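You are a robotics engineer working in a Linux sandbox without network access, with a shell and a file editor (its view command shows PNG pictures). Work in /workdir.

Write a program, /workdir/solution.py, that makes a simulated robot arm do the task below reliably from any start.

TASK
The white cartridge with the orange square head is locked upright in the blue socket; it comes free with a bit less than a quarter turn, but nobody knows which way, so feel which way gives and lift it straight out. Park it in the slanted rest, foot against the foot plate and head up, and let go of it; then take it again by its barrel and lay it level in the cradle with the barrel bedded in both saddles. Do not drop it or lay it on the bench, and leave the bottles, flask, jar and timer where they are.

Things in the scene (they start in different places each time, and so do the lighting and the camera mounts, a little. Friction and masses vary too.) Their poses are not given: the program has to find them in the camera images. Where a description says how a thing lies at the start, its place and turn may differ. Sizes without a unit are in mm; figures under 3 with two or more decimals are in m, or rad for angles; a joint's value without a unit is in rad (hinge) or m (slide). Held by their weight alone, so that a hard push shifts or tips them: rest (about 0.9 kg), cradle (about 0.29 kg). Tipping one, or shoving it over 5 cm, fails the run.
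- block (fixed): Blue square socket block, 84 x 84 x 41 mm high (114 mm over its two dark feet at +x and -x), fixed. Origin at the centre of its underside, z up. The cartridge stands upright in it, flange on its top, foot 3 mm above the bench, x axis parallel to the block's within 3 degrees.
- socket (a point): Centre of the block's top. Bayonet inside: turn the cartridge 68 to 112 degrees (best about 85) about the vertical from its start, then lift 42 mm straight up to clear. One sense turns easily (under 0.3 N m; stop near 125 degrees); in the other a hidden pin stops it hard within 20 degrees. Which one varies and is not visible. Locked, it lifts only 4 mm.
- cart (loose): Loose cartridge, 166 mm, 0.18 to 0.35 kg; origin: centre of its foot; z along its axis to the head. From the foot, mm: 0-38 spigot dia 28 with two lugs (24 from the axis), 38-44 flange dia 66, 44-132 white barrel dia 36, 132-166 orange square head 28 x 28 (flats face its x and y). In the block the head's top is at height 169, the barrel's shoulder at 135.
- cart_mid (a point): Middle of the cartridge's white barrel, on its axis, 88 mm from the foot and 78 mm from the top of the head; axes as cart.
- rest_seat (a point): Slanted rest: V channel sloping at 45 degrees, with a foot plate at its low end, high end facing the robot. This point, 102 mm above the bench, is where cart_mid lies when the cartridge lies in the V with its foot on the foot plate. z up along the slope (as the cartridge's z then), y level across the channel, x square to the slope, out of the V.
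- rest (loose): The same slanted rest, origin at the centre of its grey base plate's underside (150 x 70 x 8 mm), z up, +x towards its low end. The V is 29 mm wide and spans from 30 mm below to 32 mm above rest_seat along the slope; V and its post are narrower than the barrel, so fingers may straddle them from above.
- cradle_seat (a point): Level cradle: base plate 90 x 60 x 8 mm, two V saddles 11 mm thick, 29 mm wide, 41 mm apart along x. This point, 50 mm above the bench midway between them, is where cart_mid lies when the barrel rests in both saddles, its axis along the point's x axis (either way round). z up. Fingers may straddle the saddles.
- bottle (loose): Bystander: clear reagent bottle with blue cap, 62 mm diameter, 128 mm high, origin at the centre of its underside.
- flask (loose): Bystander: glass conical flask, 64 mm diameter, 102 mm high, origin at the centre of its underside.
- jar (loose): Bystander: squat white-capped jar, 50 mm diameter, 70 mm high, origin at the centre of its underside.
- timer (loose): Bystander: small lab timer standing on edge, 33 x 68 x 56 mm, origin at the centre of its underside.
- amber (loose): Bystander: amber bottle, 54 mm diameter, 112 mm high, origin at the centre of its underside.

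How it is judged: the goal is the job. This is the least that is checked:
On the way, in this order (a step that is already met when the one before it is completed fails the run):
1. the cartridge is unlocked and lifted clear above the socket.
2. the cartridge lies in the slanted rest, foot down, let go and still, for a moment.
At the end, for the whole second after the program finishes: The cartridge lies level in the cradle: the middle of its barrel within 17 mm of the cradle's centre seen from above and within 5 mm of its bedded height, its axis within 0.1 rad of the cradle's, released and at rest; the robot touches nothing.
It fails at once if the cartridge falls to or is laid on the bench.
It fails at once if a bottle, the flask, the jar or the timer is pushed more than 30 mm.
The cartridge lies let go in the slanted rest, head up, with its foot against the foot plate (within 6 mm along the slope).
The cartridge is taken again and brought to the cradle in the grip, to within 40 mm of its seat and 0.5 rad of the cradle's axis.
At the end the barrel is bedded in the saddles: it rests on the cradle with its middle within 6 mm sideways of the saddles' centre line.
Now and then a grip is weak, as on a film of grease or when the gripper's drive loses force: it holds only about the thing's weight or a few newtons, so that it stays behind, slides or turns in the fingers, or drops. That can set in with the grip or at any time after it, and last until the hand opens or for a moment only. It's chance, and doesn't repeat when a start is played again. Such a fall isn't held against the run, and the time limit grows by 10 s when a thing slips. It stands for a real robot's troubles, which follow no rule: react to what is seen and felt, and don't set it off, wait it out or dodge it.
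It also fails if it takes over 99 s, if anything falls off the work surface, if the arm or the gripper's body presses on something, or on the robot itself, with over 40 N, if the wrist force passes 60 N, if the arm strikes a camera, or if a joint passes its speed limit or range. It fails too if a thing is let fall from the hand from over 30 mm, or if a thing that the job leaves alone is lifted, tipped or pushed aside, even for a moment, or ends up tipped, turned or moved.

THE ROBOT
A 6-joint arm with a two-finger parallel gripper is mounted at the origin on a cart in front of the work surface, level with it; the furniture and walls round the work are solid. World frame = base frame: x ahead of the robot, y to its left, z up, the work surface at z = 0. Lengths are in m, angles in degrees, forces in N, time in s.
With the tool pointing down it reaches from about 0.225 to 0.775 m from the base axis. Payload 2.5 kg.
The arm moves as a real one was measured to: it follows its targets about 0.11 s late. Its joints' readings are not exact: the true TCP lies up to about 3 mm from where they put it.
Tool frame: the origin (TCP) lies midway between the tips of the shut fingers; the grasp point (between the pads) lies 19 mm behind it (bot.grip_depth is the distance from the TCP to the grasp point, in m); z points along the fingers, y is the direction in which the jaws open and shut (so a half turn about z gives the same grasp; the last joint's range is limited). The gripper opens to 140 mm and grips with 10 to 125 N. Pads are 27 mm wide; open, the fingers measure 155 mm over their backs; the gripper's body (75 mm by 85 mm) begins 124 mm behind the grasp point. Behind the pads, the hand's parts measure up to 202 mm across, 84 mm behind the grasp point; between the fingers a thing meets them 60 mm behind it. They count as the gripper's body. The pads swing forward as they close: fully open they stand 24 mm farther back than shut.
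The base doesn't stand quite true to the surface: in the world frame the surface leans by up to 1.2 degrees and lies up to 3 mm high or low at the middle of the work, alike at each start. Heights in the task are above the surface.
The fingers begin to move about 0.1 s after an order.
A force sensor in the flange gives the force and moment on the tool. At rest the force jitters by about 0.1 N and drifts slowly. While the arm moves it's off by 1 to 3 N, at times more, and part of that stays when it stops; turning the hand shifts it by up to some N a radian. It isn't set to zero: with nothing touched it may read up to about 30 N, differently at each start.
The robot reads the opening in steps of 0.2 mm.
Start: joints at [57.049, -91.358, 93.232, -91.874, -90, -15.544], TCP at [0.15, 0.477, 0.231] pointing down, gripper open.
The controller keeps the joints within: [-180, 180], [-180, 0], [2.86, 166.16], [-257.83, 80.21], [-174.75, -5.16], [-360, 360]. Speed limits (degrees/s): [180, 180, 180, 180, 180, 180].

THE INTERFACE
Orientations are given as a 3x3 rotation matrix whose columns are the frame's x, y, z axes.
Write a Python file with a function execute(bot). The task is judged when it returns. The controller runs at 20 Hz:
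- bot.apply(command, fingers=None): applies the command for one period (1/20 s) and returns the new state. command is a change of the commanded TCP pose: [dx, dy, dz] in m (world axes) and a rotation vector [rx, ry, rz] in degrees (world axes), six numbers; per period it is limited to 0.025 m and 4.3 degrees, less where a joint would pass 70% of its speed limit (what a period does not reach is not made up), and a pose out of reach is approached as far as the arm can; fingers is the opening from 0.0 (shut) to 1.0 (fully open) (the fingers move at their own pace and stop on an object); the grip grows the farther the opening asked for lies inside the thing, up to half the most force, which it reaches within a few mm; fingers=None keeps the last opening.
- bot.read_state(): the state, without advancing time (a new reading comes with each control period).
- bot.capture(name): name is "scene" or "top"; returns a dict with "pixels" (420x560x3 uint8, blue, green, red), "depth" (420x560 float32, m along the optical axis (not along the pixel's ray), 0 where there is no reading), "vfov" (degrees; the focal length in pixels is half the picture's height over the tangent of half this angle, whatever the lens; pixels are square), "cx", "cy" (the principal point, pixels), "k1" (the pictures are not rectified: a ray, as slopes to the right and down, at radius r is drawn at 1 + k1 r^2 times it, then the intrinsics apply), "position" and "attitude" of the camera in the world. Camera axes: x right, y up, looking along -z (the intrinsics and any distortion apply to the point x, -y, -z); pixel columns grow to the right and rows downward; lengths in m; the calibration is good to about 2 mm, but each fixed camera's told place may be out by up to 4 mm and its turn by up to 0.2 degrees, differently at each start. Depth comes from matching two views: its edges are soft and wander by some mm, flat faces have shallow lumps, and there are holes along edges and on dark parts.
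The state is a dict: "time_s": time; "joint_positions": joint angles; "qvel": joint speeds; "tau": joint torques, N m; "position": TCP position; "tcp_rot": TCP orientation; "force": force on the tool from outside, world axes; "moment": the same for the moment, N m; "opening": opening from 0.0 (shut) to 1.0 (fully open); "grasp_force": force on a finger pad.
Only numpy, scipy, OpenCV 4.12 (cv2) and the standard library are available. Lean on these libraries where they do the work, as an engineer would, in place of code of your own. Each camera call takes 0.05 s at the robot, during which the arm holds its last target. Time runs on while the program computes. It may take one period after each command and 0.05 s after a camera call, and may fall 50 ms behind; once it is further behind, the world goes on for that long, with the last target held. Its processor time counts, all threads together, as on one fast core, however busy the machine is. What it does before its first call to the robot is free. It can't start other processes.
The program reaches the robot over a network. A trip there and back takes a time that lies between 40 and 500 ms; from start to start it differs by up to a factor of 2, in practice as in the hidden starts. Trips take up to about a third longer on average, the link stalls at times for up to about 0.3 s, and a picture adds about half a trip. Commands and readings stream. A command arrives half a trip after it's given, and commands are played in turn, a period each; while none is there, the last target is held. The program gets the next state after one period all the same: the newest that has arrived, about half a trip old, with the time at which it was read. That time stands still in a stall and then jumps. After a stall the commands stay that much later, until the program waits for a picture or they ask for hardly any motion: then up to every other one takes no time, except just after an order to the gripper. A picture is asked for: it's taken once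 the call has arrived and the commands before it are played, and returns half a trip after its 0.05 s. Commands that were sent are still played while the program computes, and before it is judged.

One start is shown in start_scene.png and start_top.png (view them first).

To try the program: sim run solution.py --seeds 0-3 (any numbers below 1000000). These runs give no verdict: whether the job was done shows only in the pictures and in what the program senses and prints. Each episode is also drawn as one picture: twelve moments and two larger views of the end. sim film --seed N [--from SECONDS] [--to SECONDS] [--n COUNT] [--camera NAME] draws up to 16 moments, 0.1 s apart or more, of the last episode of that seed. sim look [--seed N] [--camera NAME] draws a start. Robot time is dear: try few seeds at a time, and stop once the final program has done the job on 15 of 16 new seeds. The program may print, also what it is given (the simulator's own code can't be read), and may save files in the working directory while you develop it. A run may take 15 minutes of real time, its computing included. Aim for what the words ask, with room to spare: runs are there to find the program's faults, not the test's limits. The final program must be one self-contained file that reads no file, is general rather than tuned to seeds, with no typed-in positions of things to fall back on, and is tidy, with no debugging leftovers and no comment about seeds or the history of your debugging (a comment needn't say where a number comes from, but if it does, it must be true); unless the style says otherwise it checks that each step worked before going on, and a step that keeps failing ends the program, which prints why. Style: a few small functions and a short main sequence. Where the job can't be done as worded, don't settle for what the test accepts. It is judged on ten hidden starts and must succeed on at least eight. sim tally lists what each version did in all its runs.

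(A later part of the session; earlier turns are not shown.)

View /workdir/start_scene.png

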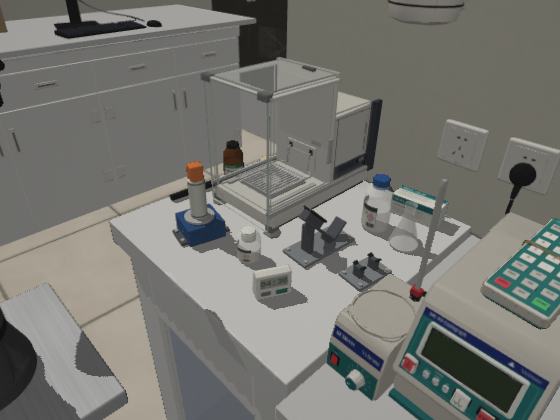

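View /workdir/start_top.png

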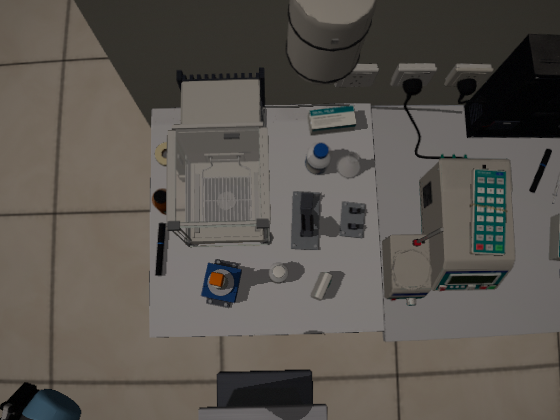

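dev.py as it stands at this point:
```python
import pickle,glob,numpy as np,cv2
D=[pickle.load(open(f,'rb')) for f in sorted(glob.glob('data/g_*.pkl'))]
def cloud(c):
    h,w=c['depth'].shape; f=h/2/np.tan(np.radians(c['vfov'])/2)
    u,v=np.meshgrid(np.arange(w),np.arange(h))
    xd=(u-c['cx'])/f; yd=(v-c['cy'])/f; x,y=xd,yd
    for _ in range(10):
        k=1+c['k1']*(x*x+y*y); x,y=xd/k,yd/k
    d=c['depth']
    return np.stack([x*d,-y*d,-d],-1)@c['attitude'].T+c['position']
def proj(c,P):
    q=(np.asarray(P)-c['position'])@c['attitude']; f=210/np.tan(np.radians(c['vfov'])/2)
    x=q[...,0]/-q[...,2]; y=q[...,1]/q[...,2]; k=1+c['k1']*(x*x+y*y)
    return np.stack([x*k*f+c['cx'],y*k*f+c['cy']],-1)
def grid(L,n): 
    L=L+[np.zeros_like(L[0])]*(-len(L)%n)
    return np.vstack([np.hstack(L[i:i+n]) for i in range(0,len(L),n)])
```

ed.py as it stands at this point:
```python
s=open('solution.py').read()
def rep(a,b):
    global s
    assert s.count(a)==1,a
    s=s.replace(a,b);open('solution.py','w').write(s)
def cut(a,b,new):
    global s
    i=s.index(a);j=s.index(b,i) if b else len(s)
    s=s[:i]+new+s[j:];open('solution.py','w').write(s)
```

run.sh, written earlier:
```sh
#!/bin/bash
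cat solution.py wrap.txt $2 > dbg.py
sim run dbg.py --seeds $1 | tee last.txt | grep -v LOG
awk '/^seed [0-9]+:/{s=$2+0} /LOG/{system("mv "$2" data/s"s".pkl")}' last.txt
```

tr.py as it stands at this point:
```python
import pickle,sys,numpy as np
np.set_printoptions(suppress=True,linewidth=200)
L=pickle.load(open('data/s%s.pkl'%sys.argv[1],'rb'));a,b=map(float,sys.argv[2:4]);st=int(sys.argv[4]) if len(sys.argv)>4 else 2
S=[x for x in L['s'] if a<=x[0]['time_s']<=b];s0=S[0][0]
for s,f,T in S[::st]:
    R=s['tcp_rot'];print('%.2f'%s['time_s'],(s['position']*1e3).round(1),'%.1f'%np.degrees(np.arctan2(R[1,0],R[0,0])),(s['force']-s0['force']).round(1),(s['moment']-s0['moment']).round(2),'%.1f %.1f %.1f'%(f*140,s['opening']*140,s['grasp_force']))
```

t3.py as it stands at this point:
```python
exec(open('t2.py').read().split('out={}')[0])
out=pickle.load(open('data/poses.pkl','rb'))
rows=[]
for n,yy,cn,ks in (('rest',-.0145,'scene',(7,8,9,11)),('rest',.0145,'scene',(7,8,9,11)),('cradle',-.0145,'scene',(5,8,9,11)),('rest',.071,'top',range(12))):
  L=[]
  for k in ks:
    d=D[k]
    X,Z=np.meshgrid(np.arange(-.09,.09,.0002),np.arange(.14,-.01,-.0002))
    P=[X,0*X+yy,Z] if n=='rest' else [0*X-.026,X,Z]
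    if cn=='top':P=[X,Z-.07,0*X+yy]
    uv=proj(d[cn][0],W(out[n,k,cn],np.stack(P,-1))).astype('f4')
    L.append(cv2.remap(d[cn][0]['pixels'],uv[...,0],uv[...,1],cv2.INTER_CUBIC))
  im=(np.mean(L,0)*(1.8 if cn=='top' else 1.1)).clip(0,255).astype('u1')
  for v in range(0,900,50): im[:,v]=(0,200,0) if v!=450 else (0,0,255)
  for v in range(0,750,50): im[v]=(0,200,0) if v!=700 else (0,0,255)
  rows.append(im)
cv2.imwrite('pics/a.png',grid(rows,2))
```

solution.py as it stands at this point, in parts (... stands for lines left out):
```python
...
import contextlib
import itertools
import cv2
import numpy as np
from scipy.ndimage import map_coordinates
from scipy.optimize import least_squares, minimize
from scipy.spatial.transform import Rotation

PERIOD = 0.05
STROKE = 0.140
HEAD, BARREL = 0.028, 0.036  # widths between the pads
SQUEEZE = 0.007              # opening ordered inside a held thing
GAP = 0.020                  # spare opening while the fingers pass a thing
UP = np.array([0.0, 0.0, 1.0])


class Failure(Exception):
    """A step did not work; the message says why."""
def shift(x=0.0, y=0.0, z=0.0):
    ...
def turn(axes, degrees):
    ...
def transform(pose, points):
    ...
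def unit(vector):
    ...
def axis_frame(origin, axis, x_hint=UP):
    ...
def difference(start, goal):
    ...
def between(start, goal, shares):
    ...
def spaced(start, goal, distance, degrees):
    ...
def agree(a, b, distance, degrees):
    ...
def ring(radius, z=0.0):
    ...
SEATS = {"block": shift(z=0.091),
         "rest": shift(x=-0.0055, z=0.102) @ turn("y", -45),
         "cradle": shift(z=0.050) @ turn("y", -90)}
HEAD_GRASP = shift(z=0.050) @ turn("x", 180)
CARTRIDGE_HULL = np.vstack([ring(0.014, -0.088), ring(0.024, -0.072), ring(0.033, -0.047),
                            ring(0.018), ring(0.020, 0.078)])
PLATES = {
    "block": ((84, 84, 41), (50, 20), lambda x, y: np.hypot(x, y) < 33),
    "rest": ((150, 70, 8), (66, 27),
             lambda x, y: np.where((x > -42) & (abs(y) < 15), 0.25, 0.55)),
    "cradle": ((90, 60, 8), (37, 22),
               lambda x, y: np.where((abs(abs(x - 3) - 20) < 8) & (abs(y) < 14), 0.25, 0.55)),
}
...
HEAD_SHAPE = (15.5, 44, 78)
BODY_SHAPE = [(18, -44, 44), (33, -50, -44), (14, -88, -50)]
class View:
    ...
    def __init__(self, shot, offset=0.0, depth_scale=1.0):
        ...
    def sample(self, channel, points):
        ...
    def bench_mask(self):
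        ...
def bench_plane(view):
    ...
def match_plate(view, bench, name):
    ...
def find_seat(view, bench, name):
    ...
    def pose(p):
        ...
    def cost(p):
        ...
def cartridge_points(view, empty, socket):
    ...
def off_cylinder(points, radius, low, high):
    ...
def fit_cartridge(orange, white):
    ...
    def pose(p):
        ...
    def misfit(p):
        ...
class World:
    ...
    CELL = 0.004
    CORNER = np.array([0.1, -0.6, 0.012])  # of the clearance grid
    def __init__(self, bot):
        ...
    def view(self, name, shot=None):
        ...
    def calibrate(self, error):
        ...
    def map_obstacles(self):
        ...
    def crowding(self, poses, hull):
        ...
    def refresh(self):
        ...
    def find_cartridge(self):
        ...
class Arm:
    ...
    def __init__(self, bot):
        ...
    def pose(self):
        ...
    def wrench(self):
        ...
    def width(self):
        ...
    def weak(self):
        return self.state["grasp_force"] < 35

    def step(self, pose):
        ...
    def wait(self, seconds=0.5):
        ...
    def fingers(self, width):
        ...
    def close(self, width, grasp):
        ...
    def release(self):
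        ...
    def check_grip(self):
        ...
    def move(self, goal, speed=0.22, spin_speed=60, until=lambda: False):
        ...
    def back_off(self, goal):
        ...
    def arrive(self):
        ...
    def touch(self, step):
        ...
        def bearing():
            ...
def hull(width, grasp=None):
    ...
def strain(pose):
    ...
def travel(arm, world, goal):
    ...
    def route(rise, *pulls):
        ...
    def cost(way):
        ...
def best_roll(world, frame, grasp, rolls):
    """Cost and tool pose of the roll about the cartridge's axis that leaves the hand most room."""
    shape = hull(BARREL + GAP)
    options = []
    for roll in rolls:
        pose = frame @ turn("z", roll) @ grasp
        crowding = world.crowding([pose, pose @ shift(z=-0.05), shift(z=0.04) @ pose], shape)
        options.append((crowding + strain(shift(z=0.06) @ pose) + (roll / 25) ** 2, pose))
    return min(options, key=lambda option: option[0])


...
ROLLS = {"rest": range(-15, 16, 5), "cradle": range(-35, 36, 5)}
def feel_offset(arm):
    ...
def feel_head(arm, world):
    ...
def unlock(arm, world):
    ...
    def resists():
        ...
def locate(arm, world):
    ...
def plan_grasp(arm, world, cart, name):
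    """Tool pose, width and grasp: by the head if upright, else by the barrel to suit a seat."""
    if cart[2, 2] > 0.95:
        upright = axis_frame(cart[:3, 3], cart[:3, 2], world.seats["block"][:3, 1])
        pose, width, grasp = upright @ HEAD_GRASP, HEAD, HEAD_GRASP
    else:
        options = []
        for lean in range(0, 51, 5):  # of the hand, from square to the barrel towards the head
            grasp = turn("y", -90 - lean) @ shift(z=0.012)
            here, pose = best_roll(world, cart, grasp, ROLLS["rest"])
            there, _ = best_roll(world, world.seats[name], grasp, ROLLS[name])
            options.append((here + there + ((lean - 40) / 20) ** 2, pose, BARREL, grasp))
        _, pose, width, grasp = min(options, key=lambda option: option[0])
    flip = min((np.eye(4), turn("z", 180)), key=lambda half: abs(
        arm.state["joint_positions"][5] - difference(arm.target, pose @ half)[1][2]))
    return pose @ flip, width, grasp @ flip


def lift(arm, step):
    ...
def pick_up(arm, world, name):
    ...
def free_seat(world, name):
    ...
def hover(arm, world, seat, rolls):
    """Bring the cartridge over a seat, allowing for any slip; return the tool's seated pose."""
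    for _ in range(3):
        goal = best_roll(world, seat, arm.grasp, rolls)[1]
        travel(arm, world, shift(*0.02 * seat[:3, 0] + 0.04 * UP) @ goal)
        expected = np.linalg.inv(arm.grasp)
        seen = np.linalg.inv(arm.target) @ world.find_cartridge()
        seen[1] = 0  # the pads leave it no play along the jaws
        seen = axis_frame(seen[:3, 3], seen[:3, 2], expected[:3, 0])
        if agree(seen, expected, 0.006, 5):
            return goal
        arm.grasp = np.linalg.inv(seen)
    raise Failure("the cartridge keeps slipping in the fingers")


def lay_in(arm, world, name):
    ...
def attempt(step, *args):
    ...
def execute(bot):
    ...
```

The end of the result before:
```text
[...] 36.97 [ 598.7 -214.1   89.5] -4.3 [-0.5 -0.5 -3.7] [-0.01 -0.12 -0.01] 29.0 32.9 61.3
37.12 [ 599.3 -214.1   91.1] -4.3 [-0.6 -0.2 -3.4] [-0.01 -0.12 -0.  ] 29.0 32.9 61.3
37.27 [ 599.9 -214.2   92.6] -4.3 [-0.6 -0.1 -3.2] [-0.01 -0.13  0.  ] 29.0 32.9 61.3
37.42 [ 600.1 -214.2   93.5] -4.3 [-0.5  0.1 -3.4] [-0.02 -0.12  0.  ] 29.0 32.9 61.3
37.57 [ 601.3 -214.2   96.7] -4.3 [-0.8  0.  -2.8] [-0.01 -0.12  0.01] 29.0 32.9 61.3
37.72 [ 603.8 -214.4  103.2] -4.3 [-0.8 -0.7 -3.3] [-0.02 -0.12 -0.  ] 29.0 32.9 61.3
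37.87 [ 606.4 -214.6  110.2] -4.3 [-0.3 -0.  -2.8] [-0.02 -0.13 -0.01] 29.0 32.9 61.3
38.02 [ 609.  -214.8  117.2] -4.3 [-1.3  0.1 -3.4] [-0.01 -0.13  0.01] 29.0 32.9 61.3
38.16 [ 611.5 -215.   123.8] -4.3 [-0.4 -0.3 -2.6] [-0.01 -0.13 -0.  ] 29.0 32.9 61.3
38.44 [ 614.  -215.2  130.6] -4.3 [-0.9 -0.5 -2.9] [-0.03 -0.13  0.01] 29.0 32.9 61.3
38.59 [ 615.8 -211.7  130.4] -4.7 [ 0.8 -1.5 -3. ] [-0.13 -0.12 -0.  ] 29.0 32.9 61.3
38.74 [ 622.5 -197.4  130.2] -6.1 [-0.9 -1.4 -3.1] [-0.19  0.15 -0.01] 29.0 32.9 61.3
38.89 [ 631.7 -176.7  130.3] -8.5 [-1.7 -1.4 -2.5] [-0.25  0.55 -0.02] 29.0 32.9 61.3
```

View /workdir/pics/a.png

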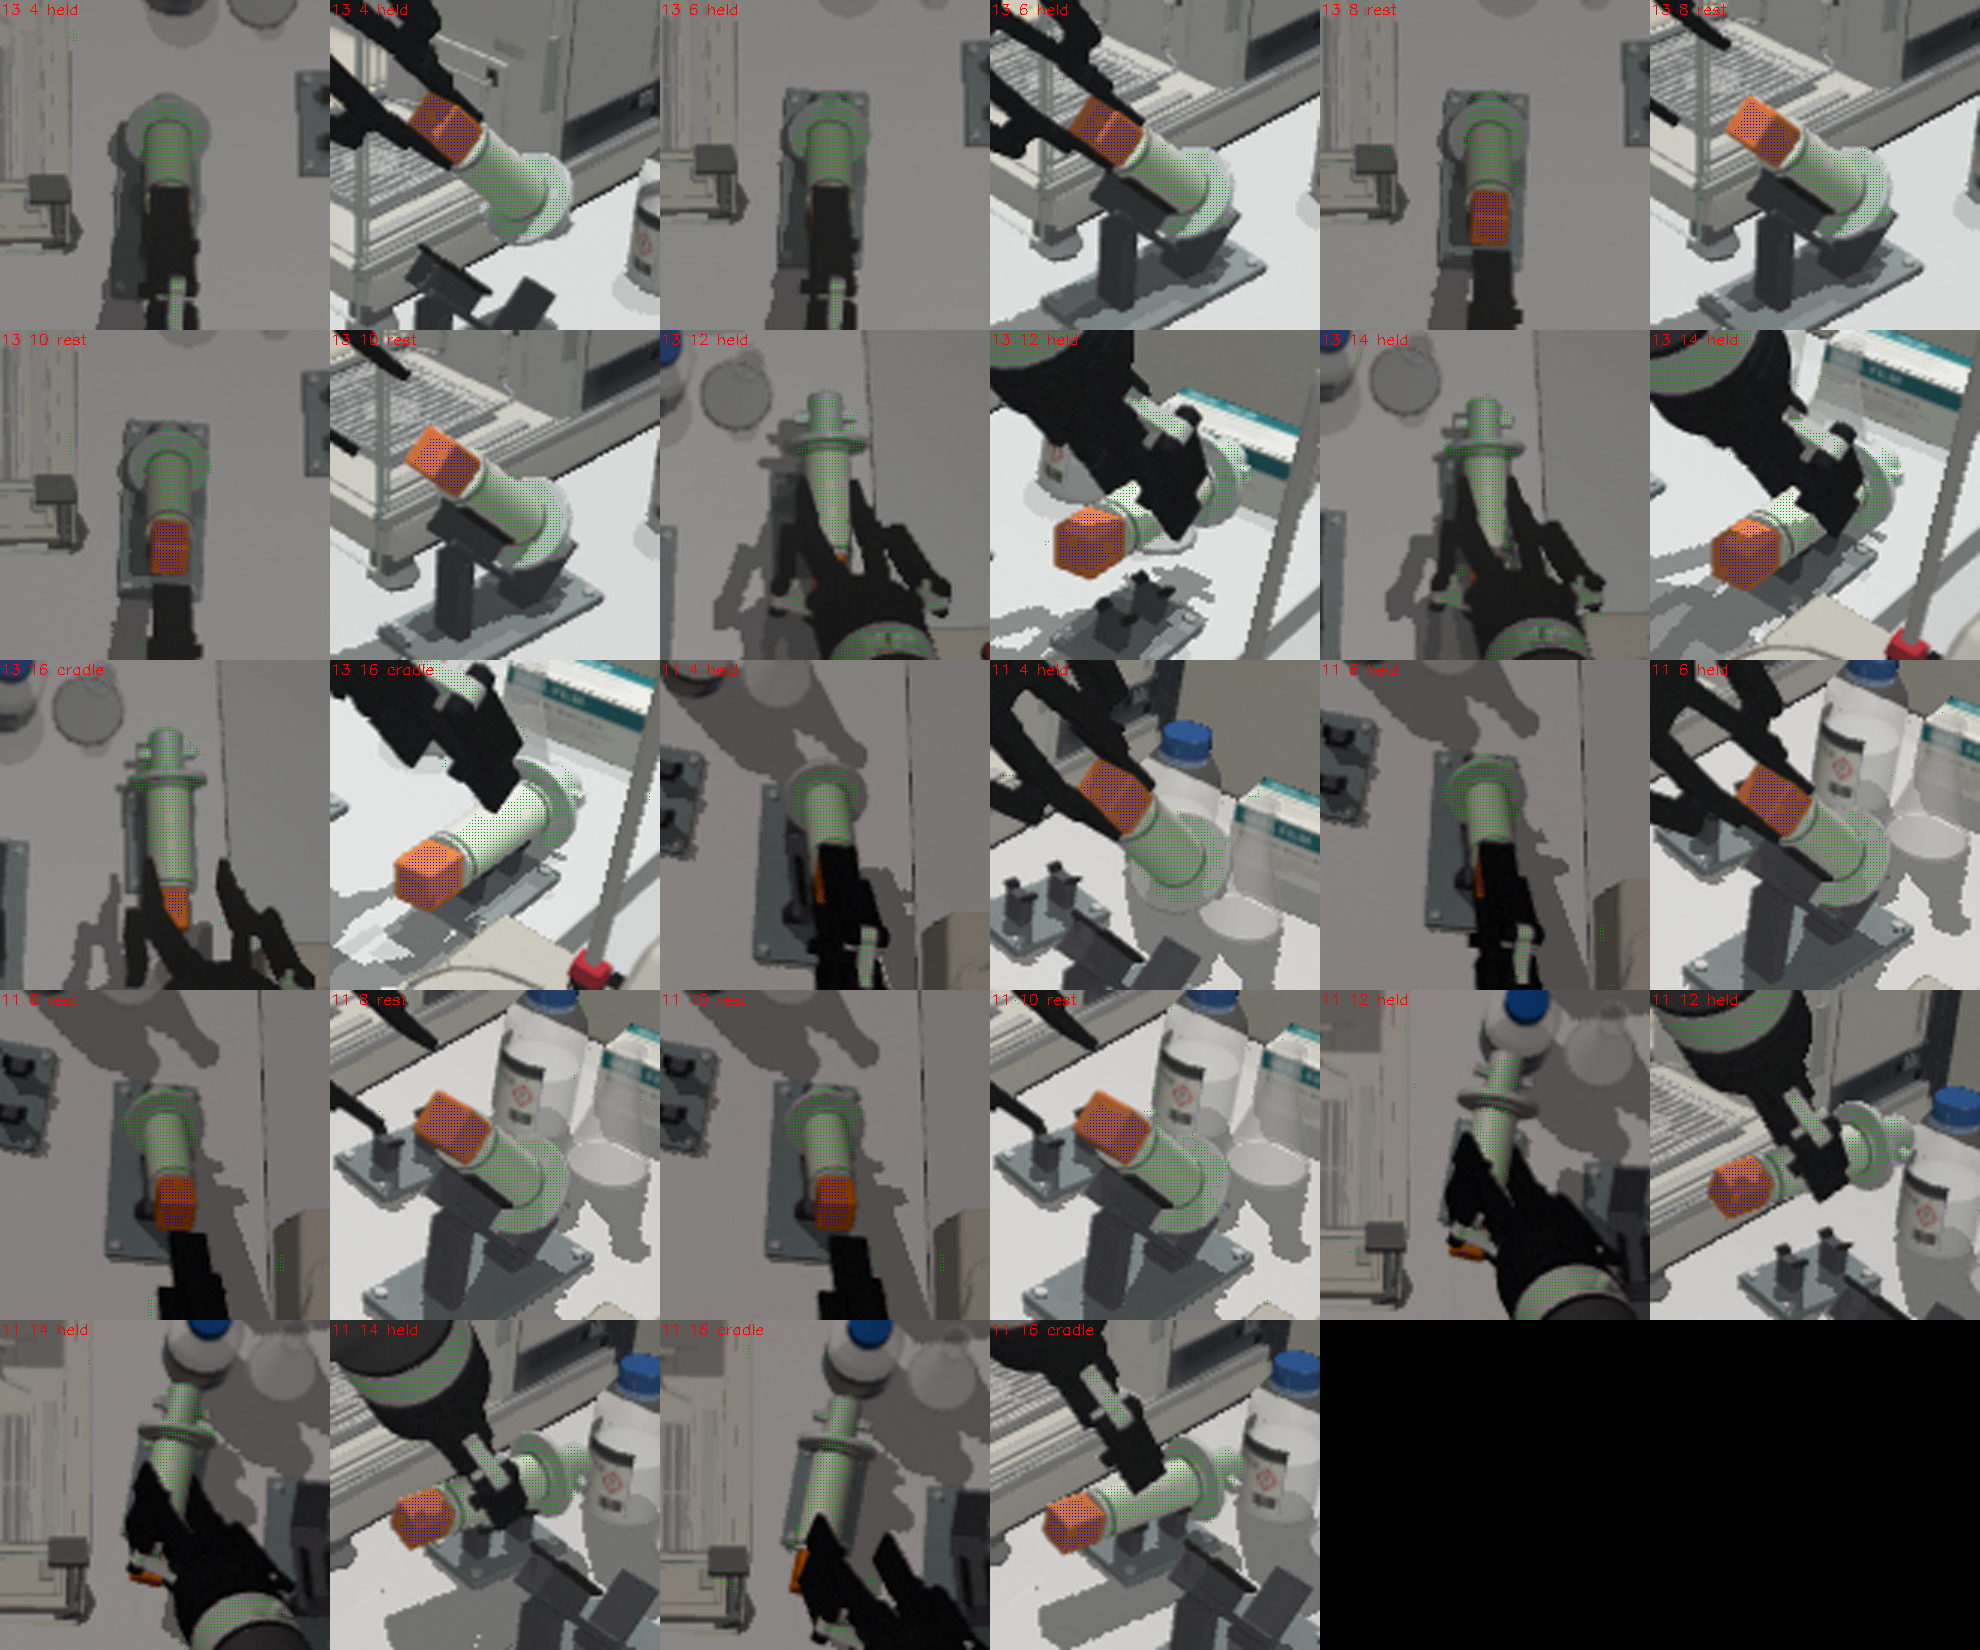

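```bash
cd /workdir; cp solution.py keep.py; sed -i 's/@ shift(z=0.012)/@ shift(z=0.019)/' solution.py; ./run.sh 11,13 | grep -E '^seed.*ran|peaks|^ +[345][0-9]\.|Done|Stop'; cp keep.py solution.py; sed -i 's/^SQUEEZE = 0.007/SQUEEZE = 0.004/; s/\["grasp_force"\] < 35/["grasp_force"] < 25/' solution.py; ./run.sh 11,13 | grep -E '^seed.*ran|peaks|^ +[345][0-9]\.|Done|Stop|pad'; cp keep.py solution.py
```

```text
seed 11: ran (48.2 s, 1.17 s of it while the program computed)
  peaks (forces smoothed over 0.04 s; joint_speed as a share of its limit): {'wrist_N': 12.41, 'joint_speed': 0.51}
     31.5 look rest [-1.5  0.3  3.3] mm [-2.1 -1.3] deg
     31.8 look rest [-2.4  0.3  3.8] mm [-1.3 -1.3] deg
     38.8 took; toolz [-0.18  0.02 -0.98]
     40.9 look held [-2.4 -2.6  6.8] mm [2.1 0.5] deg
     44.2 touch True [ 7.2 -0.1  8. ] mm [-0.  0.] deg toolz [ 0.61  0.18 -0.78]
     44.5 look held [-1.7 -1.7  7.6] mm [-0.4  0.6] deg
     46.9 look cradle [-1.6 -0.8 16.5] mm [0.4 1.3] deg
    Done: the cartridge lies in the cradle.
seed 13: ran (58.8 s, 0.72 s of it while the program computed)
  peaks (forces smoothed over 0.04 s; joint_speed as a share of its limit): {'wrist_N': 6.49, 'joint_speed': 0.46}
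     35.1 touch True [-0.2  0.1  6. ] mm [ 0. -0.] deg toolz [ 0.7  -0.05 -0.71]
     37.2 touch True [-0.3  0.2  1.4] mm [ 0. -0.] deg toolz [ 0.7  -0.05 -0.71]
     37.6 look held [-2.4  0.5  0.2] mm [-0.6  2.4] deg
     40.0 look rest [-2.1  1.8  1.2] mm [-0.3  1.2] deg
     40.4 look rest [-1.3  1.8  1.4] mm [-0.4  1.1] deg
     47.8 took; toolz [-0.07  0.15 -0.99]
     49.9 look held [-1.2  0.6  3.6] mm [-0.7  3. ] deg
     54.7 touch True [1.6 0.  0.1] mm [0. 0.] deg toolz [ 0.64 -0.01 -0.77]
     55.1 look held [-1.1 -0.   2.4] mm [1.  3.2] deg
     57.4 look cradle [0.3 0.6 3.6] mm [0.2 1. ] deg
    Done: the cartridge lies in the cradle.
seed 11: ran (50.97 s, 0.93 s of it while the program computed)
  peaks (forces smoothed over 0.04 s; joint_speed as a share of its limit): {'wrist_N': 11.63, 'joint_speed': 0.43}
     31.0 look rest [-2.1 -0.   3.8] mm [-2.1 -0.6] deg
     31.3 look rest [-1.7 -0.6  3.2] mm [-0.9 -0. ] deg
     36.5 FAIL pick_up the cartridge is not in the fingers
     36.5 FAIL lay_in the cartridge is not in the fingers
     36.9 look rest [-4.3 -1.1  3.7] mm [-0.9 -0.2] deg
     40.8 FAIL pick_up the cartridge is not in the fingers
     40.8 FAIL lay_in the cartridge is not in the fingers
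     41.2 look rest [-4.5 -1.5  3.6] mm [-1.6 -0.1] deg
     45.1 FAIL pick_up the cartridge is not in the fingers
     45.1 FAIL lay_in the cartridge is not in the fingers
     45.5 look rest [-5.3 -1.9  3.7] mm [-1.2  0.4] deg
     49.5 FAIL pick_up the cartridge is not in the fingers
     49.5 FAIL lay_in the cartridge is not in the fingers
    Stopped: the cartridge is not in the fingers.
seed 13: ran (51.38 s, 0.85 s of it while the program computed)
  peaks (forces smoothed over 0.04 s; joint_speed as a share of its limit): {'wrist_N': 4.95, 'joint_speed': 0.33}
     31.0 look rest [-2.6  0.9  1.7] mm [-1.2  2.3] deg
     31.4 look rest [-2.6  1.6  1.6] mm [0.2 2.1] deg
     36.5 FAIL pick_up the cartridge is not in the fingers
     36.5 FAIL lay_in the cartridge is not in the fingers
     36.9 look rest [-2.6  2.6  2.9] mm [-1.2  1. ] deg
     40.9 FAIL pick_up the cartridge is not in the fingers
     40.9 FAIL lay_in the cartridge is not in the fingers
     41.5 look rest [-1.6  1.5  2.2] mm [0.3 1.7] deg
     45.5 FAIL pick_up the cartridge is not in the fingers
     45.5 FAIL lay_in the cartridge is not in the fingers
     45.9 look rest [-2.7  3.   2.9] mm [0. 1.] deg
     50.0 FAIL pick_up the cartridge is not in the fingers
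     50.0 FAIL lay_in the cartridge is not in the fingers
    Stopped: the cartridge is not in the fingers.
```

```bash
cd /workdir; cat > fin.py <<'E'
import sys,pickle
from solution import *
from dev import grid
np.set_printoptions(suppress=True,precision=1)
T=[]
for sd in sys.argv[1:]:
    L=pickle.load(open('data/s%s.pkl'%sd,'rb'));w=World.__new__(World);vars(w).update(L['w']);w.first={n:w.view(n,c) for n,c in L['c'][:2]}
    v=w.view(*L['c'][-2]);S,Y=np.mgrid[-.11:.11:.0004,-.05:.05:.0004]
    P=transform(w.seats['cradle'],np.dstack([0*S,-Y,S]))
    im=np.dstack([v.sample(v.image[...,k],P) for k in range(3)]);im=(im*1.7).clip(0,255).astype('u1')
    for s in (-88,-47,44,78): im[int((s+110)/.4),::3]=(0,0,255)
    for y in (-18,18): im[::3,int((y+50)/.4)]=(0,0,255)
    cv2.putText(im,sd,(0,20),0,.7,(255,0,0),2);T.append(im)
cv2.imwrite('pics/a.png',grid(T,8))
E
python3 fin.py 3 4 5 7 8 10 12 14; python3 tr.py 7 44 47.2 2
```

View /workdir/pics/a.png

```text
44.02 [644.1 -95.   49.4] -22.7 [0. 0. 0.] [0. 0. 0.] 29.0 32.7 61.5
44.12 [644.1 -95.   49.2] -22.7 [ 0.1 -0.4  0.9] [ 0.01 -0.    0.01] 29.0 32.7 61.5
44.22 [644.1 -95.   48.9] -22.7 [ 0.7 -0.   0.5] [ 0.  0. -0.] 29.0 32.7 61.5
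44.32 [644.1 -94.9  48.5] -22.7 [ 0.8 -0.4  0.7] [ 0. -0.  0.] 29.0 32.7 61.5
44.42 [644.1 -94.9  48.1] -22.7 [ 0.6 -0.1  1. ] [ 0.01 -0.01 -0.  ] 29.0 32.7 61.5
44.52 [644.1 -94.9  47.7] -22.7 [ 0.4 -0.1  1.1] [ 0.01 -0.01  0.  ] 29.0 32.7 61.5
44.62 [644.1 -94.9  47.3] -22.7 [0.4 0.  0.7] [-0.   -0.01  0.  ] 29.0 32.7 61.5
44.70 [644.1 -94.9  47. ] -22.7 [0.6 0.  0.4] [ 0. -0. -0.] 29.0 32.7 61.5
44.82 [644.1 -94.9  46.5] -22.7 [0.5 0.  0.4] [-0. -0. -0.] 29.0 32.7 61.5
44.92 [644.1 -94.9  46.1] -22.7 [ 0.5 -0.   0.5] [-0.   -0.01 -0.  ] 29.0 32.7 61.5
45.02 [644.1 -94.9  45.7] -22.7 [ 0.6 -0.3  0.5] [ 0.01 -0.   -0.01] 29.0 32.7 61.5
45.12 [644.1 -94.9  45.3] -22.7 [ 0.1 -0.2  0.8] [-0.01  0.01 -0.  ] 29.0 32.7 61.5
45.22 [644.1 -94.9  44.9] -22.7 [ 0.5 -0.5  0.1] [-0.01  0.01 -0.  ] 29.0 32.7 61.5
45.32 [644.1 -94.9  44.6] -22.7 [ 1.  -0.2  0.6] [-0.   -0.01 -0.01] 29.0 32.7 61.5
45.41 [644.1 -94.9  44.2] -22.7 [ 0.6 -0.1  0.7] [ 0.01 -0.04 -0.  ] 29.0 32.7 61.5
45.52 [644.1 -94.9  43.8] -22.7 [ 1.  -0.1  0.3] [ 0.01 -0.1  -0.01] 29.0 32.7 61.7
45.62 [644.1 -94.9  43.5] -22.7 [ 1.2 -0.2  1.4] [ 0.02 -0.19 -0.03] 29.0 32.7 61.8
45.70 [644.2 -94.9  43.2] -22.7 [ 1.3 -0.4  1.8] [ 0.01 -0.28 -0.05] 29.0 32.7 62.0
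45.82 [644.2 -95.   42.8] -22.6 [ 1.4 -0.5  2.1] [ 0.01 -0.42 -0.08] 29.0 32.7 62.3
45.92 [644.3 -95.   42.5] -22.6 [ 1.6 -0.4  3. ] [ 0.02 -0.55 -0.09] 29.0 32.7 62.6
46.41 [644.1 -95.   42.8] -22.7 [ 1.5 -0.6  1. ] [-0.04 -0.33 -0.11] 34.5 32.7 62.1
46.51 [644.1 -95.   42.8] -22.7 [ 1.5 -0.4  0.8] [-0.05 -0.33 -0.11] 40.0 32.7 62.1
46.61 [644.  -94.9  42.7] -22.7 [ 1.8 -0.3  0.4] [ 0.08 -0.23  0.01] 45.5 35.5 9.0
46.71 [644.2 -95.   42.9] -22.7 [ 0.2 -0.3  3.3] [ 0.23 -0.64  0.  ] 51.0 40.8 0.0
46.81 [644.2 -95.   43. ] -22.6 [ 0.6 -0.2  3.3] [ 0.2  -0.65 -0.01] 51.0 46.3 0.0
46.91 [644.2 -95.   43.1] -22.6 [ 0.7 -0.2  3.2] [ 0.19 -0.64 -0.01] 51.0 51.0 0.0
47.01 [644.2 -95.   43.1] -22.6 [ 0.6 -0.3  3.3] [ 0.2  -0.64 -0.02] 51.0 51.0 0.0
47.11 [644.2 -95.   43.1] -22.6 [ 0.3 -0.2  3.3] [ 0.2  -0.64 -0.01] 51.0 51.0 0.0
47.20 [644.2 -95.   43.1] -22.6 [ 0.7 -0.1  3.1] [ 0.19 -0.64 -0.  ] 51.0 51.0 0.0
```

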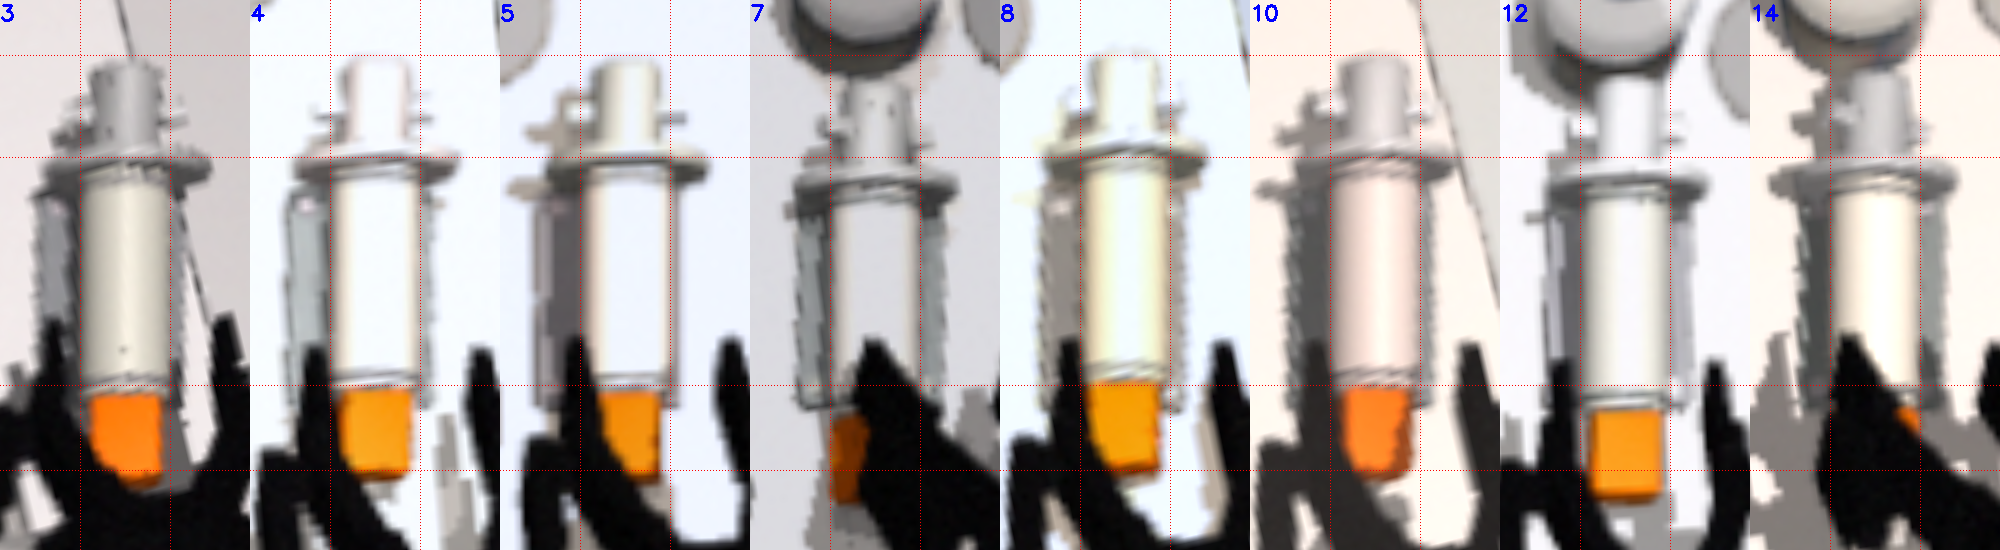

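```bash
cd /workdir; python3 - <<'E'
from ed import *
rep('x=-0.0055','x=-0.0075')
rep('''        options = []
        for lean in range(0, 51, 5):  # of the hand, from square to the barrel towards the head
            grasp = turn("y", -90 - lean) @ shift(z=0.012)''','''        seat, options = free_seat(world, name), []
        centre = np.linalg.inv(seat) @ world.seats[name]  # keeps the pads between the saddles
        for lean in range(0, 51, 5):  # of the hand, from square to the barrel towards the head
            grasp = centre @ turn("y", -90 - lean) @ shift(z=0.017)''')
rep('best_roll(world, world.seats[name], grasp, ROLLS[name])','best_roll(world, seat, grasp, ROLLS[name])')
rep('''        if agree(seen, expected, 0.006, 5):
            return goal''','''        if agree(seen, expected, 0.007, 5):
            return shift(*-(arm.grasp @ seen)[2, 3] * seat[:3, 2]) @ goal''')
E
./run.sh 11,13,15-24 | grep -v -e fastest -e drawn -e 'look rest' -e felt -e unlocked
```

```text
seed 11: ran (47.93 s, 0.89 s of it while the program computed)
  peaks (forces smoothed over 0.04 s; joint_speed as a share of its limit): {'wrist_N': 12.45, 'joint_speed': 0.51}
  printed:
      0.6 {'block': ([0.417, 0.09], -27), 'rest': ([0.592, -0.215], -4), 'cradle': ([0.663, -0.098], -11)}
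     17.5 took; toolz [-0.01  0.01 -1.  ]
     21.3 look held [-3.2 -0.9  3.1] mm [0.2 0.2] deg
     25.9 touch True [2.2 0.1 2.8] mm [ 0. -0.] deg toolz [ 0.7  -0.05 -0.71]
     27.7 touch True [ 2.   0.1 -0.6] mm [ 0. -0.] deg toolz [ 0.7  -0.05 -0.72]
     28.0 look held [-2.2 -0.4  4. ] mm [-1.1 -1. ] deg
     37.6 took; toolz [-0.18  0.02 -0.98]
     39.7 look held [-1.1 -1.7  5.7] mm [1.4 1.5] deg
     43.9 touch True [ 3.7 -0.1  2.4] mm [0. 0.] deg toolz [ 0.61  0.18 -0.78]
     44.2 look held [-0.3 -1.1  6.7] mm [0.6 1.4] deg
     46.5 look cradle [-0.9 -0.6  8.7] mm [1.3 1.3] deg
    Done: the cartridge lies in the cradle.
seed 13: ran (49.82 s, 1.05 s of it while the program computed)
  peaks (forces smoothed over 0.04 s; joint_speed as a share of its limit): {'wrist_N': 6.01, 'joint_speed': 0.45}
  printed:
      0.8 {'block': ([0.433, 0.124], -14), 'rest': ([0.584, -0.101], -4), 'cradle': ([0.662, -0.254], -1)}
     16.6 took; toolz [-0.01  0.01 -1.  ]
     20.9 look held [-3.1  1.1  1.1] mm [ 0.6 -0.2] deg
     25.8 touch True [1.1 0.1 4.9] mm [ 0. -0.] deg toolz [ 0.7  -0.05 -0.71]
     28.0 touch True [0.7 0.2 0.2] mm [ 0.1 -0. ] deg toolz [ 0.7  -0.05 -0.71]
     28.5 look held [-1.6  1.5  0.6] mm [-0.9  2.3] deg
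     38.3 took; toolz [-0.07  0.15 -0.99]
     40.6 look held [-1.  -0.7  4.4] mm [0.1 4.1] deg
     45.7 touch True [ 0.5  0.1 -4.3] mm [0. 0.] deg toolz [ 0.64 -0.01 -0.77]
     46.1 look held [-1.1 -0.1  0.8] mm [1.3 2.6] deg
     48.5 look cradle [ 0.3  0.5 -3.1] mm [0.7 2.3] deg
    Done: the cartridge lies in the cradle.
seed 15: ran (51.33 s, 0.87 s of it while the program computed)
  peaks (forces smoothed over 0.04 s; joint_speed as a share of its limit): {'wrist_N': 9.76, 'joint_speed': 0.55}
  printed:
      0.6 {'block': ([0.426, 0.121], -26), 'rest': ([0.64, -0.265], -11), 'cradle': ([0.593, -0.102], -12)}
     18.2 took; toolz [-0.    0.01 -1.  ]
     22.5 look held [-2.5 -3.2 -0.5] mm [-0.4 -0.2] deg
     27.4 touch True [0.9 0.  6.5] mm [ 0. -0.] deg toolz [ 0.69 -0.13 -0.71]
     29.9 touch True [0.7 0.  0.3] mm [ 0. -0.] deg toolz [ 0.69 -0.13 -0.71]
     30.3 look held [ 0.1 -2.6  0.6] mm [1.4 0.3] deg
     40.1 took; toolz [-0.09  0.03 -1.  ]
     42.3 look held [-1.2 -1.9  2.3] mm [ 1.  -0.1] deg
     47.3 touch True [ 0.5 -0.  -2.2] mm [0. 0.] deg toolz [ 0.65 -0.   -0.76]
     47.7 look held [-0.2 -1.5  2.2] mm [1.  0.7] deg
     49.9 look cradle [-0.4 -1.8 -0.2] mm [1.1 0.5] deg
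    Done: the cartridge lies in the cradle.
seed 16: ran (51.28 s, 1.18 s of it while the program computed)
  peaks (forces smoothed over 0.04 s; joint_speed as a share of its limit): {'wrist_N': 10.25, 'joint_speed': 0.49}
  printed:
      0.8 {'block': ([0.439, 0.076], -8), 'rest': ([0.601, -0.094], -14), 'cradle': ([0.612, -0.246], -10)}
     18.2 took; toolz [-0.    0.01 -1.  ]
     22.2 look held [-2.6  2.7 -0.3] mm [-0.6  1.3] deg
     26.4 touch True [3.2 0.1 6.2] mm [ 0. -0.] deg toolz [ 0.68 -0.16 -0.71]
     29.0 touch True [ 2.9  0.2 -0.2] mm [ 0. -0.] deg toolz [ 0.68 -0.16 -0.71]
     29.4 look held [-1.8  1.5 -1. ] mm [-1.9  1.8] deg
     40.1 took; toolz [-0.1   0.25 -0.96]
     42.3 look held [-3.3  3.5  1.2] mm [1.6 3.2] deg
     47.0 touch True [ 2.8  0.1 -1. ] mm [0. 0.] deg toolz [ 0.56 -0.09 -0.82]
     47.6 look held [-2.7  2.9  4.6] mm [0.8 2.5] deg
     49.9 look cradle [-0.2  5.1  0. ] mm [1.8 0.7] deg
    Done: the cartridge lies in the cradle.
seed 17: ran (52.34 s, 0.68 s of it while the program computed)
  peaks (forces smoothed over 0.04 s; joint_speed as a share of its limit): {'wrist_N': 9.67, 'joint_speed': 0.54}
  printed:
      0.6 {'block': ([0.472, 0.096], -8), 'rest': ([0.604, -0.267], -23), 'cradle': ([0.645, -0.14], -10)}
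     18.2 took; toolz [-0.01  0.01 -1.  ]
     22.6 look held [-1.   0.6  0.5] mm [ 0.5 -0.1] deg
     27.5 touch True [ 0.5 -0.   5.4] mm [ 0. -0.] deg toolz [ 0.65 -0.27 -0.71]
     30.0 touch True [ 0.1 -0.   0.2] mm [0.1 0. ] deg toolz [ 0.65 -0.27 -0.71]
     30.6 look held [-1.7 -0.2  0.3] mm [0.8 0.3] deg
     40.5 took; toolz [-0.09  0.04 -1.  ]
     42.7 look held [-1.   2.1  3.1] mm [2.2 1.7] deg
     47.9 touch True [ 0.8 -0.   1. ] mm [0. 0.] deg toolz [ 0.63 -0.11 -0.77]
     48.6 look held [-1.4  1.1  1.4] mm [2. 1.] deg
     50.9 look cradle [-1.9  0.3  3.6] mm [1.9 0.7] deg
    Done: the cartridge lies in the cradle.
seed 18: ran (48.17 s, 0.76 s of it while the program computed)
  peaks (forces smoothed over 0.04 s; joint_speed as a share of its limit): {'wrist_N': 5.07, 'joint_speed': 0.48}
  printed:
      0.7 {'block': ([0.434, 0.121], -24), 'rest': ([0.628, -0.268], -9), 'cradle': ([0.66, -0.09], -5)}
     16.5 took; toolz [-0.01  0.01 -1.  ]
     20.8 look held [-1.5  2.1  0.7] mm [0.7 0.2] deg
     24.4 touch True [5.8 0.  5.3] mm [ 0. -0.] deg toolz [ 0.69 -0.1  -0.71]
     27.0 touch True [ 5.5 -0.  -1. ] mm [ 0. -0.] deg toolz [ 0.69 -0.1  -0.71]
     27.4 look held [-0.5  1.4 -0.1] mm [-0.4 -0.4] deg
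     37.5 took; toolz [-0.18  0.04 -0.98]
     39.6 look held [-1.7 -1.8  1.5] mm [0.8 0.6] deg
     44.0 touch True [ 3.  -0.   6.6] mm [0. 0.] deg toolz [ 0.59  0.24 -0.77]
     44.5 look held [-0.3 -1.2  0.4] mm [0.6 1. ] deg
     46.8 look cradle [-0.4 -0.1  7.3] mm [0.1 1.1] deg
    Done: the cartridge lies in the cradle.
seed 19: ran (55.42 s, 0.86 s of it while the program computed)
  peaks (forces smoothed over 0.04 s; joint_speed as a share of its limit): {'wrist_N': 9.81, 'joint_speed': 0.55}
  printed:
      0.7 {'block': ([0.447, 0.166], -25), 'rest': ([0.642, -0.268], -8), 'cradle': ([0.577, -0.112], -5)}
     18.0 took; toolz [-0.01  0.01 -1.  ]
     22.8 look held [-5.   0.3  3.5] mm [-0.7  0.5] deg
     27.1 touch True [3.1 0.  2.4] mm [ 0. -0.] deg toolz [ 0.7  -0.1  -0.71]
     28.9 touch True [ 2.9 -0.  -1.1] mm [ 0. -0.] deg toolz [ 0.69 -0.1  -0.71]
     29.2 look held [-5.3  0.6  3.3] mm [-0.5 -0.4] deg
     39.2 FAIL pick_up the grip is weak
     39.2 FAIL lay_in the grip is weak
    Trying again: the grip is weak.
     44.7 took; toolz [-0.09  0.02 -1.  ]
     46.7 look held [-1.3  3.   6.2] mm [ 0.7 -0.2] deg
     51.4 touch True [ 2.1 -0.  -6.1] mm [0. 0.] deg toolz [ 0.64 -0.05 -0.77]
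     51.7 look held [-0.8  2.4  5.9] mm [1.7 1.1] deg
     54.1 look cradle [-1.3  0.9  1.2] mm [0.8 0.7] deg
    Done: the cartridge lies in the cradle.
    low pad force 37.0..37.3 s, median 15.2 N
seed 20: ran (47.78 s, 0.77 s of it while the program computed)
  peaks (forces smoothed over 0.04 s; joint_speed as a share of its limit): {'wrist_N': 6.36, 'joint_speed': 0.51}
  printed:
      0.6 {'block': ([0.422, 0.044], 2), 'rest': ([0.601, -0.268], -15), 'cradle': ([0.619, -0.114], -10)}
     16.0 took; toolz [-0.01  0.01 -1.  ]
     19.3 look held [-0.8 -2.1  2.1] mm [ 1.1 -0.3] deg
     24.5 touch True [0.2 0.  3.9] mm [-0. -0.] deg toolz [ 0.68 -0.18 -0.71]
     26.1 touch True [-0.  -0.   1.1] mm [ 0. -0.] deg toolz [ 0.68 -0.18 -0.71]
     26.5 look held [ 0.3 -2.5  0.5] mm [0.2 1.1] deg
     36.3 took; toolz [-0.17  0.05 -0.98]
     38.3 look held [ 1.2 -4.8  1.5] mm [0.3 0.4] deg
     43.8 touch True [-0.8 -0.  -1.4] mm [0. 0.] deg toolz [ 0.58  0.04 -0.81]
     44.2 look held [ 1.9 -4.3  1.9] mm [ 0.7 -0.5] deg
     46.4 look cradle [-1.  -5.7  1.1] mm [ 0.2 -1.3] deg
    Done: the cartridge lies in the cradle.
seed 21: ran (64.18 s, 0.97 s of it while the program computed)
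  peaks (forces smoothed over 0.04 s; joint_speed as a share of its limit): {'wrist_N': 6.0, 'joint_speed': 0.44}
  printed:
      0.6 {'block': ([0.452, 0.07], -24), 'rest': ([0.681, -0.075], -1), 'cradle': ([0.57, -0.235], -13)}
     16.1 took; toolz [-0.    0.01 -1.  ]
     21.8 look held [ 3.5  1.6 -0.2] mm [-2.2  0.8] deg
     27.6 touch True [-3.4  0.   6. ] mm [ 0. -0.] deg toolz [ 0.7  -0.01 -0.71]
     29.8 touch True [-3.7 -0.   1.3] mm [ 0.1 -0. ] deg toolz [ 0.7  -0.01 -0.71]
     30.1 look held [ 2.6  1.7 -0. ] mm [-2.2 -1.3] deg
     39.8 FAIL pick_up the grip is weak
     39.8 FAIL lay_in the grip is weak
    Trying again: the grip is weak.
     45.4 touch True [ 5.6 -0.1  2.5] mm [-0.  0.] deg toolz [-0.07  0.21 -0.98]
     47.2 FAIL pick_up the grip is weak
     47.2 FAIL lay_in the grip is weak
    Trying again: the grip is weak.
     52.8 took; toolz [-0.07  0.21 -0.98]
     55.1 look held [ 0.4  0.3 -3.6] mm [0.3 0.2] deg
     60.3 touch True [-0.3  0.1  3.8] mm [0. 0.] deg toolz [ 0.62 -0.14 -0.77]
     60.6 look held [ 0.1  0.1 -4.3] mm [0.4 0.7] deg
     62.8 look cradle [-1.2 -1.1  0.1] mm [1.  0.8] deg
    Done: the cartridge lies in the cradle.
    low pad force 37.6..44.3 s, median 19.4 N
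seed 22: ran (49.13 s, 0.88 s of it while the program computed)
  peaks (forces smoothed over 0.04 s; joint_speed as a share of its limit): {'wrist_N': 6.74, 'joint_speed': 0.54}
  printed:
      0.7 {'block': ([0.43, 0.042], 9), 'rest': ([0.639, -0.268], -15), 'cradle': ([0.611, -0.115], -22)}
     17.0 took; toolz [-0.01  0.01 -1.  ]
     20.7 look held [-5.7  0.8  3.2] mm [0.7 0.4] deg
     25.0 touch True [3.  0.  2.7] mm [ 0. -0.] deg toolz [ 0.68 -0.17 -0.71]
     26.8 touch True [ 2.7 -0.1 -0.3] mm [0. 0.] deg toolz [ 0.68 -0.17 -0.71]
     27.3 look held [-2.8  1.   3.1] mm [-0.7 -0.2] deg
     37.5 took; toolz [-0.18  0.05 -0.98]
     39.7 look held [-0.5 -2.5  5.6] mm [1.  1.3] deg
     44.6 touch True [ 1.5  0.1 -5.5] mm [ 0. -0.] deg toolz [ 0.61 -0.01 -0.8 ]
     45.1 look held [-0.2 -2.1  5.5] mm [1.5 0.7] deg
     47.7 look cradle [-1.1 -1.1  0.3] mm [1.2 0.2] deg
    Done: the cartridge lies in the cradle.
seed 23: ran (50.13 s, 0.87 s of it while the program computed)
  peaks (forces smoothed over 0.04 s; joint_speed as a share of its limit): {'wrist_N': 5.72, 'joint_speed': 0.56}
  printed:
      0.7 {'block': ([0.419, 0.119], -22), 'rest': ([0.631, -0.277], -9), 'cradle': ([0.657, -0.167], -10)}
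     16.2 took; toolz [-0.01  0.01 -1.  ]
     20.6 look held [-4.9 -2.4  1.1] mm [-0.1  0.7] deg
     24.8 touch True [3.6 0.1 4.8] mm [ 0. -0.] deg toolz [ 0.69 -0.1  -0.71]
     27.4 touch True [ 3.3  0.1 -1.9] mm [ 0.1 -0. ] deg toolz [ 0.69 -0.1  -0.71]
     27.8 look held [-3.6 -0.7  2.9] mm [ 0.  -1.2] deg
     37.7 took; toolz [-0.09  0.02 -1.  ]
     40.1 look held [ 1.9 -0.6  0.2] mm [0.9 0.8] deg
     45.9 touch True [-2.4  0.1 -0.1] mm [ 0. -0.] deg toolz [ 0.63 -0.11 -0.77]
     46.5 look held [ 2.4 -0.6  1. ] mm [1.6 0.3] deg
     48.8 look cradle [-1.5  0.7  2. ] mm [0.7 0.2] deg
    Done: the cartridge lies in the cradle.
seed 24: ran (46.38 s, 0.78 s of it while the program computed)
  peaks (forces smoothed over 0.04 s; joint_speed as a share of its limit): {'wrist_N': 7.75, 'joint_speed': 0.5}
  printed:
      0.6 {'block': ([0.425, 0.057], 1), 'rest': ([0.574, -0.213], -14), 'cradle': ([0.656, -0.089], -6)}
     17.0 took; toolz [-0.01  0.01 -1.  ]
     20.0 look held [-6.   1.3  4.5] mm [0.2 0.3] deg
     24.0 touch True [4.1 0.1 1.4] mm [ 0.1 -0. ] deg toolz [ 0.68 -0.17 -0.71]
     25.6 touch True [ 3.8  0.2 -1.6] mm [ 0.1 -0. ] deg toolz [ 0.68 -0.17 -0.71]
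     26.0 look held [-5.1  1.   5. ] mm [-1.8  0.1] deg
     35.7 took; toolz [-0.18  0.05 -0.98]
     37.7 look held [-2.3  0.2  7.3] mm [0.2 1.7] deg
     42.4 touch True [ 1.7  0.1 -7.2] mm [ 0. -0.] deg toolz [ 0.59  0.15 -0.79]
     42.7 look held [-2.3  0.6  7.6] mm [ 1.2 -0.1] deg
     45.0 look cradle [-1.7  1.9  0. ] mm [ 1.1 -0.1] deg
    Done: the cartridge lies in the cradle.
12 run
```

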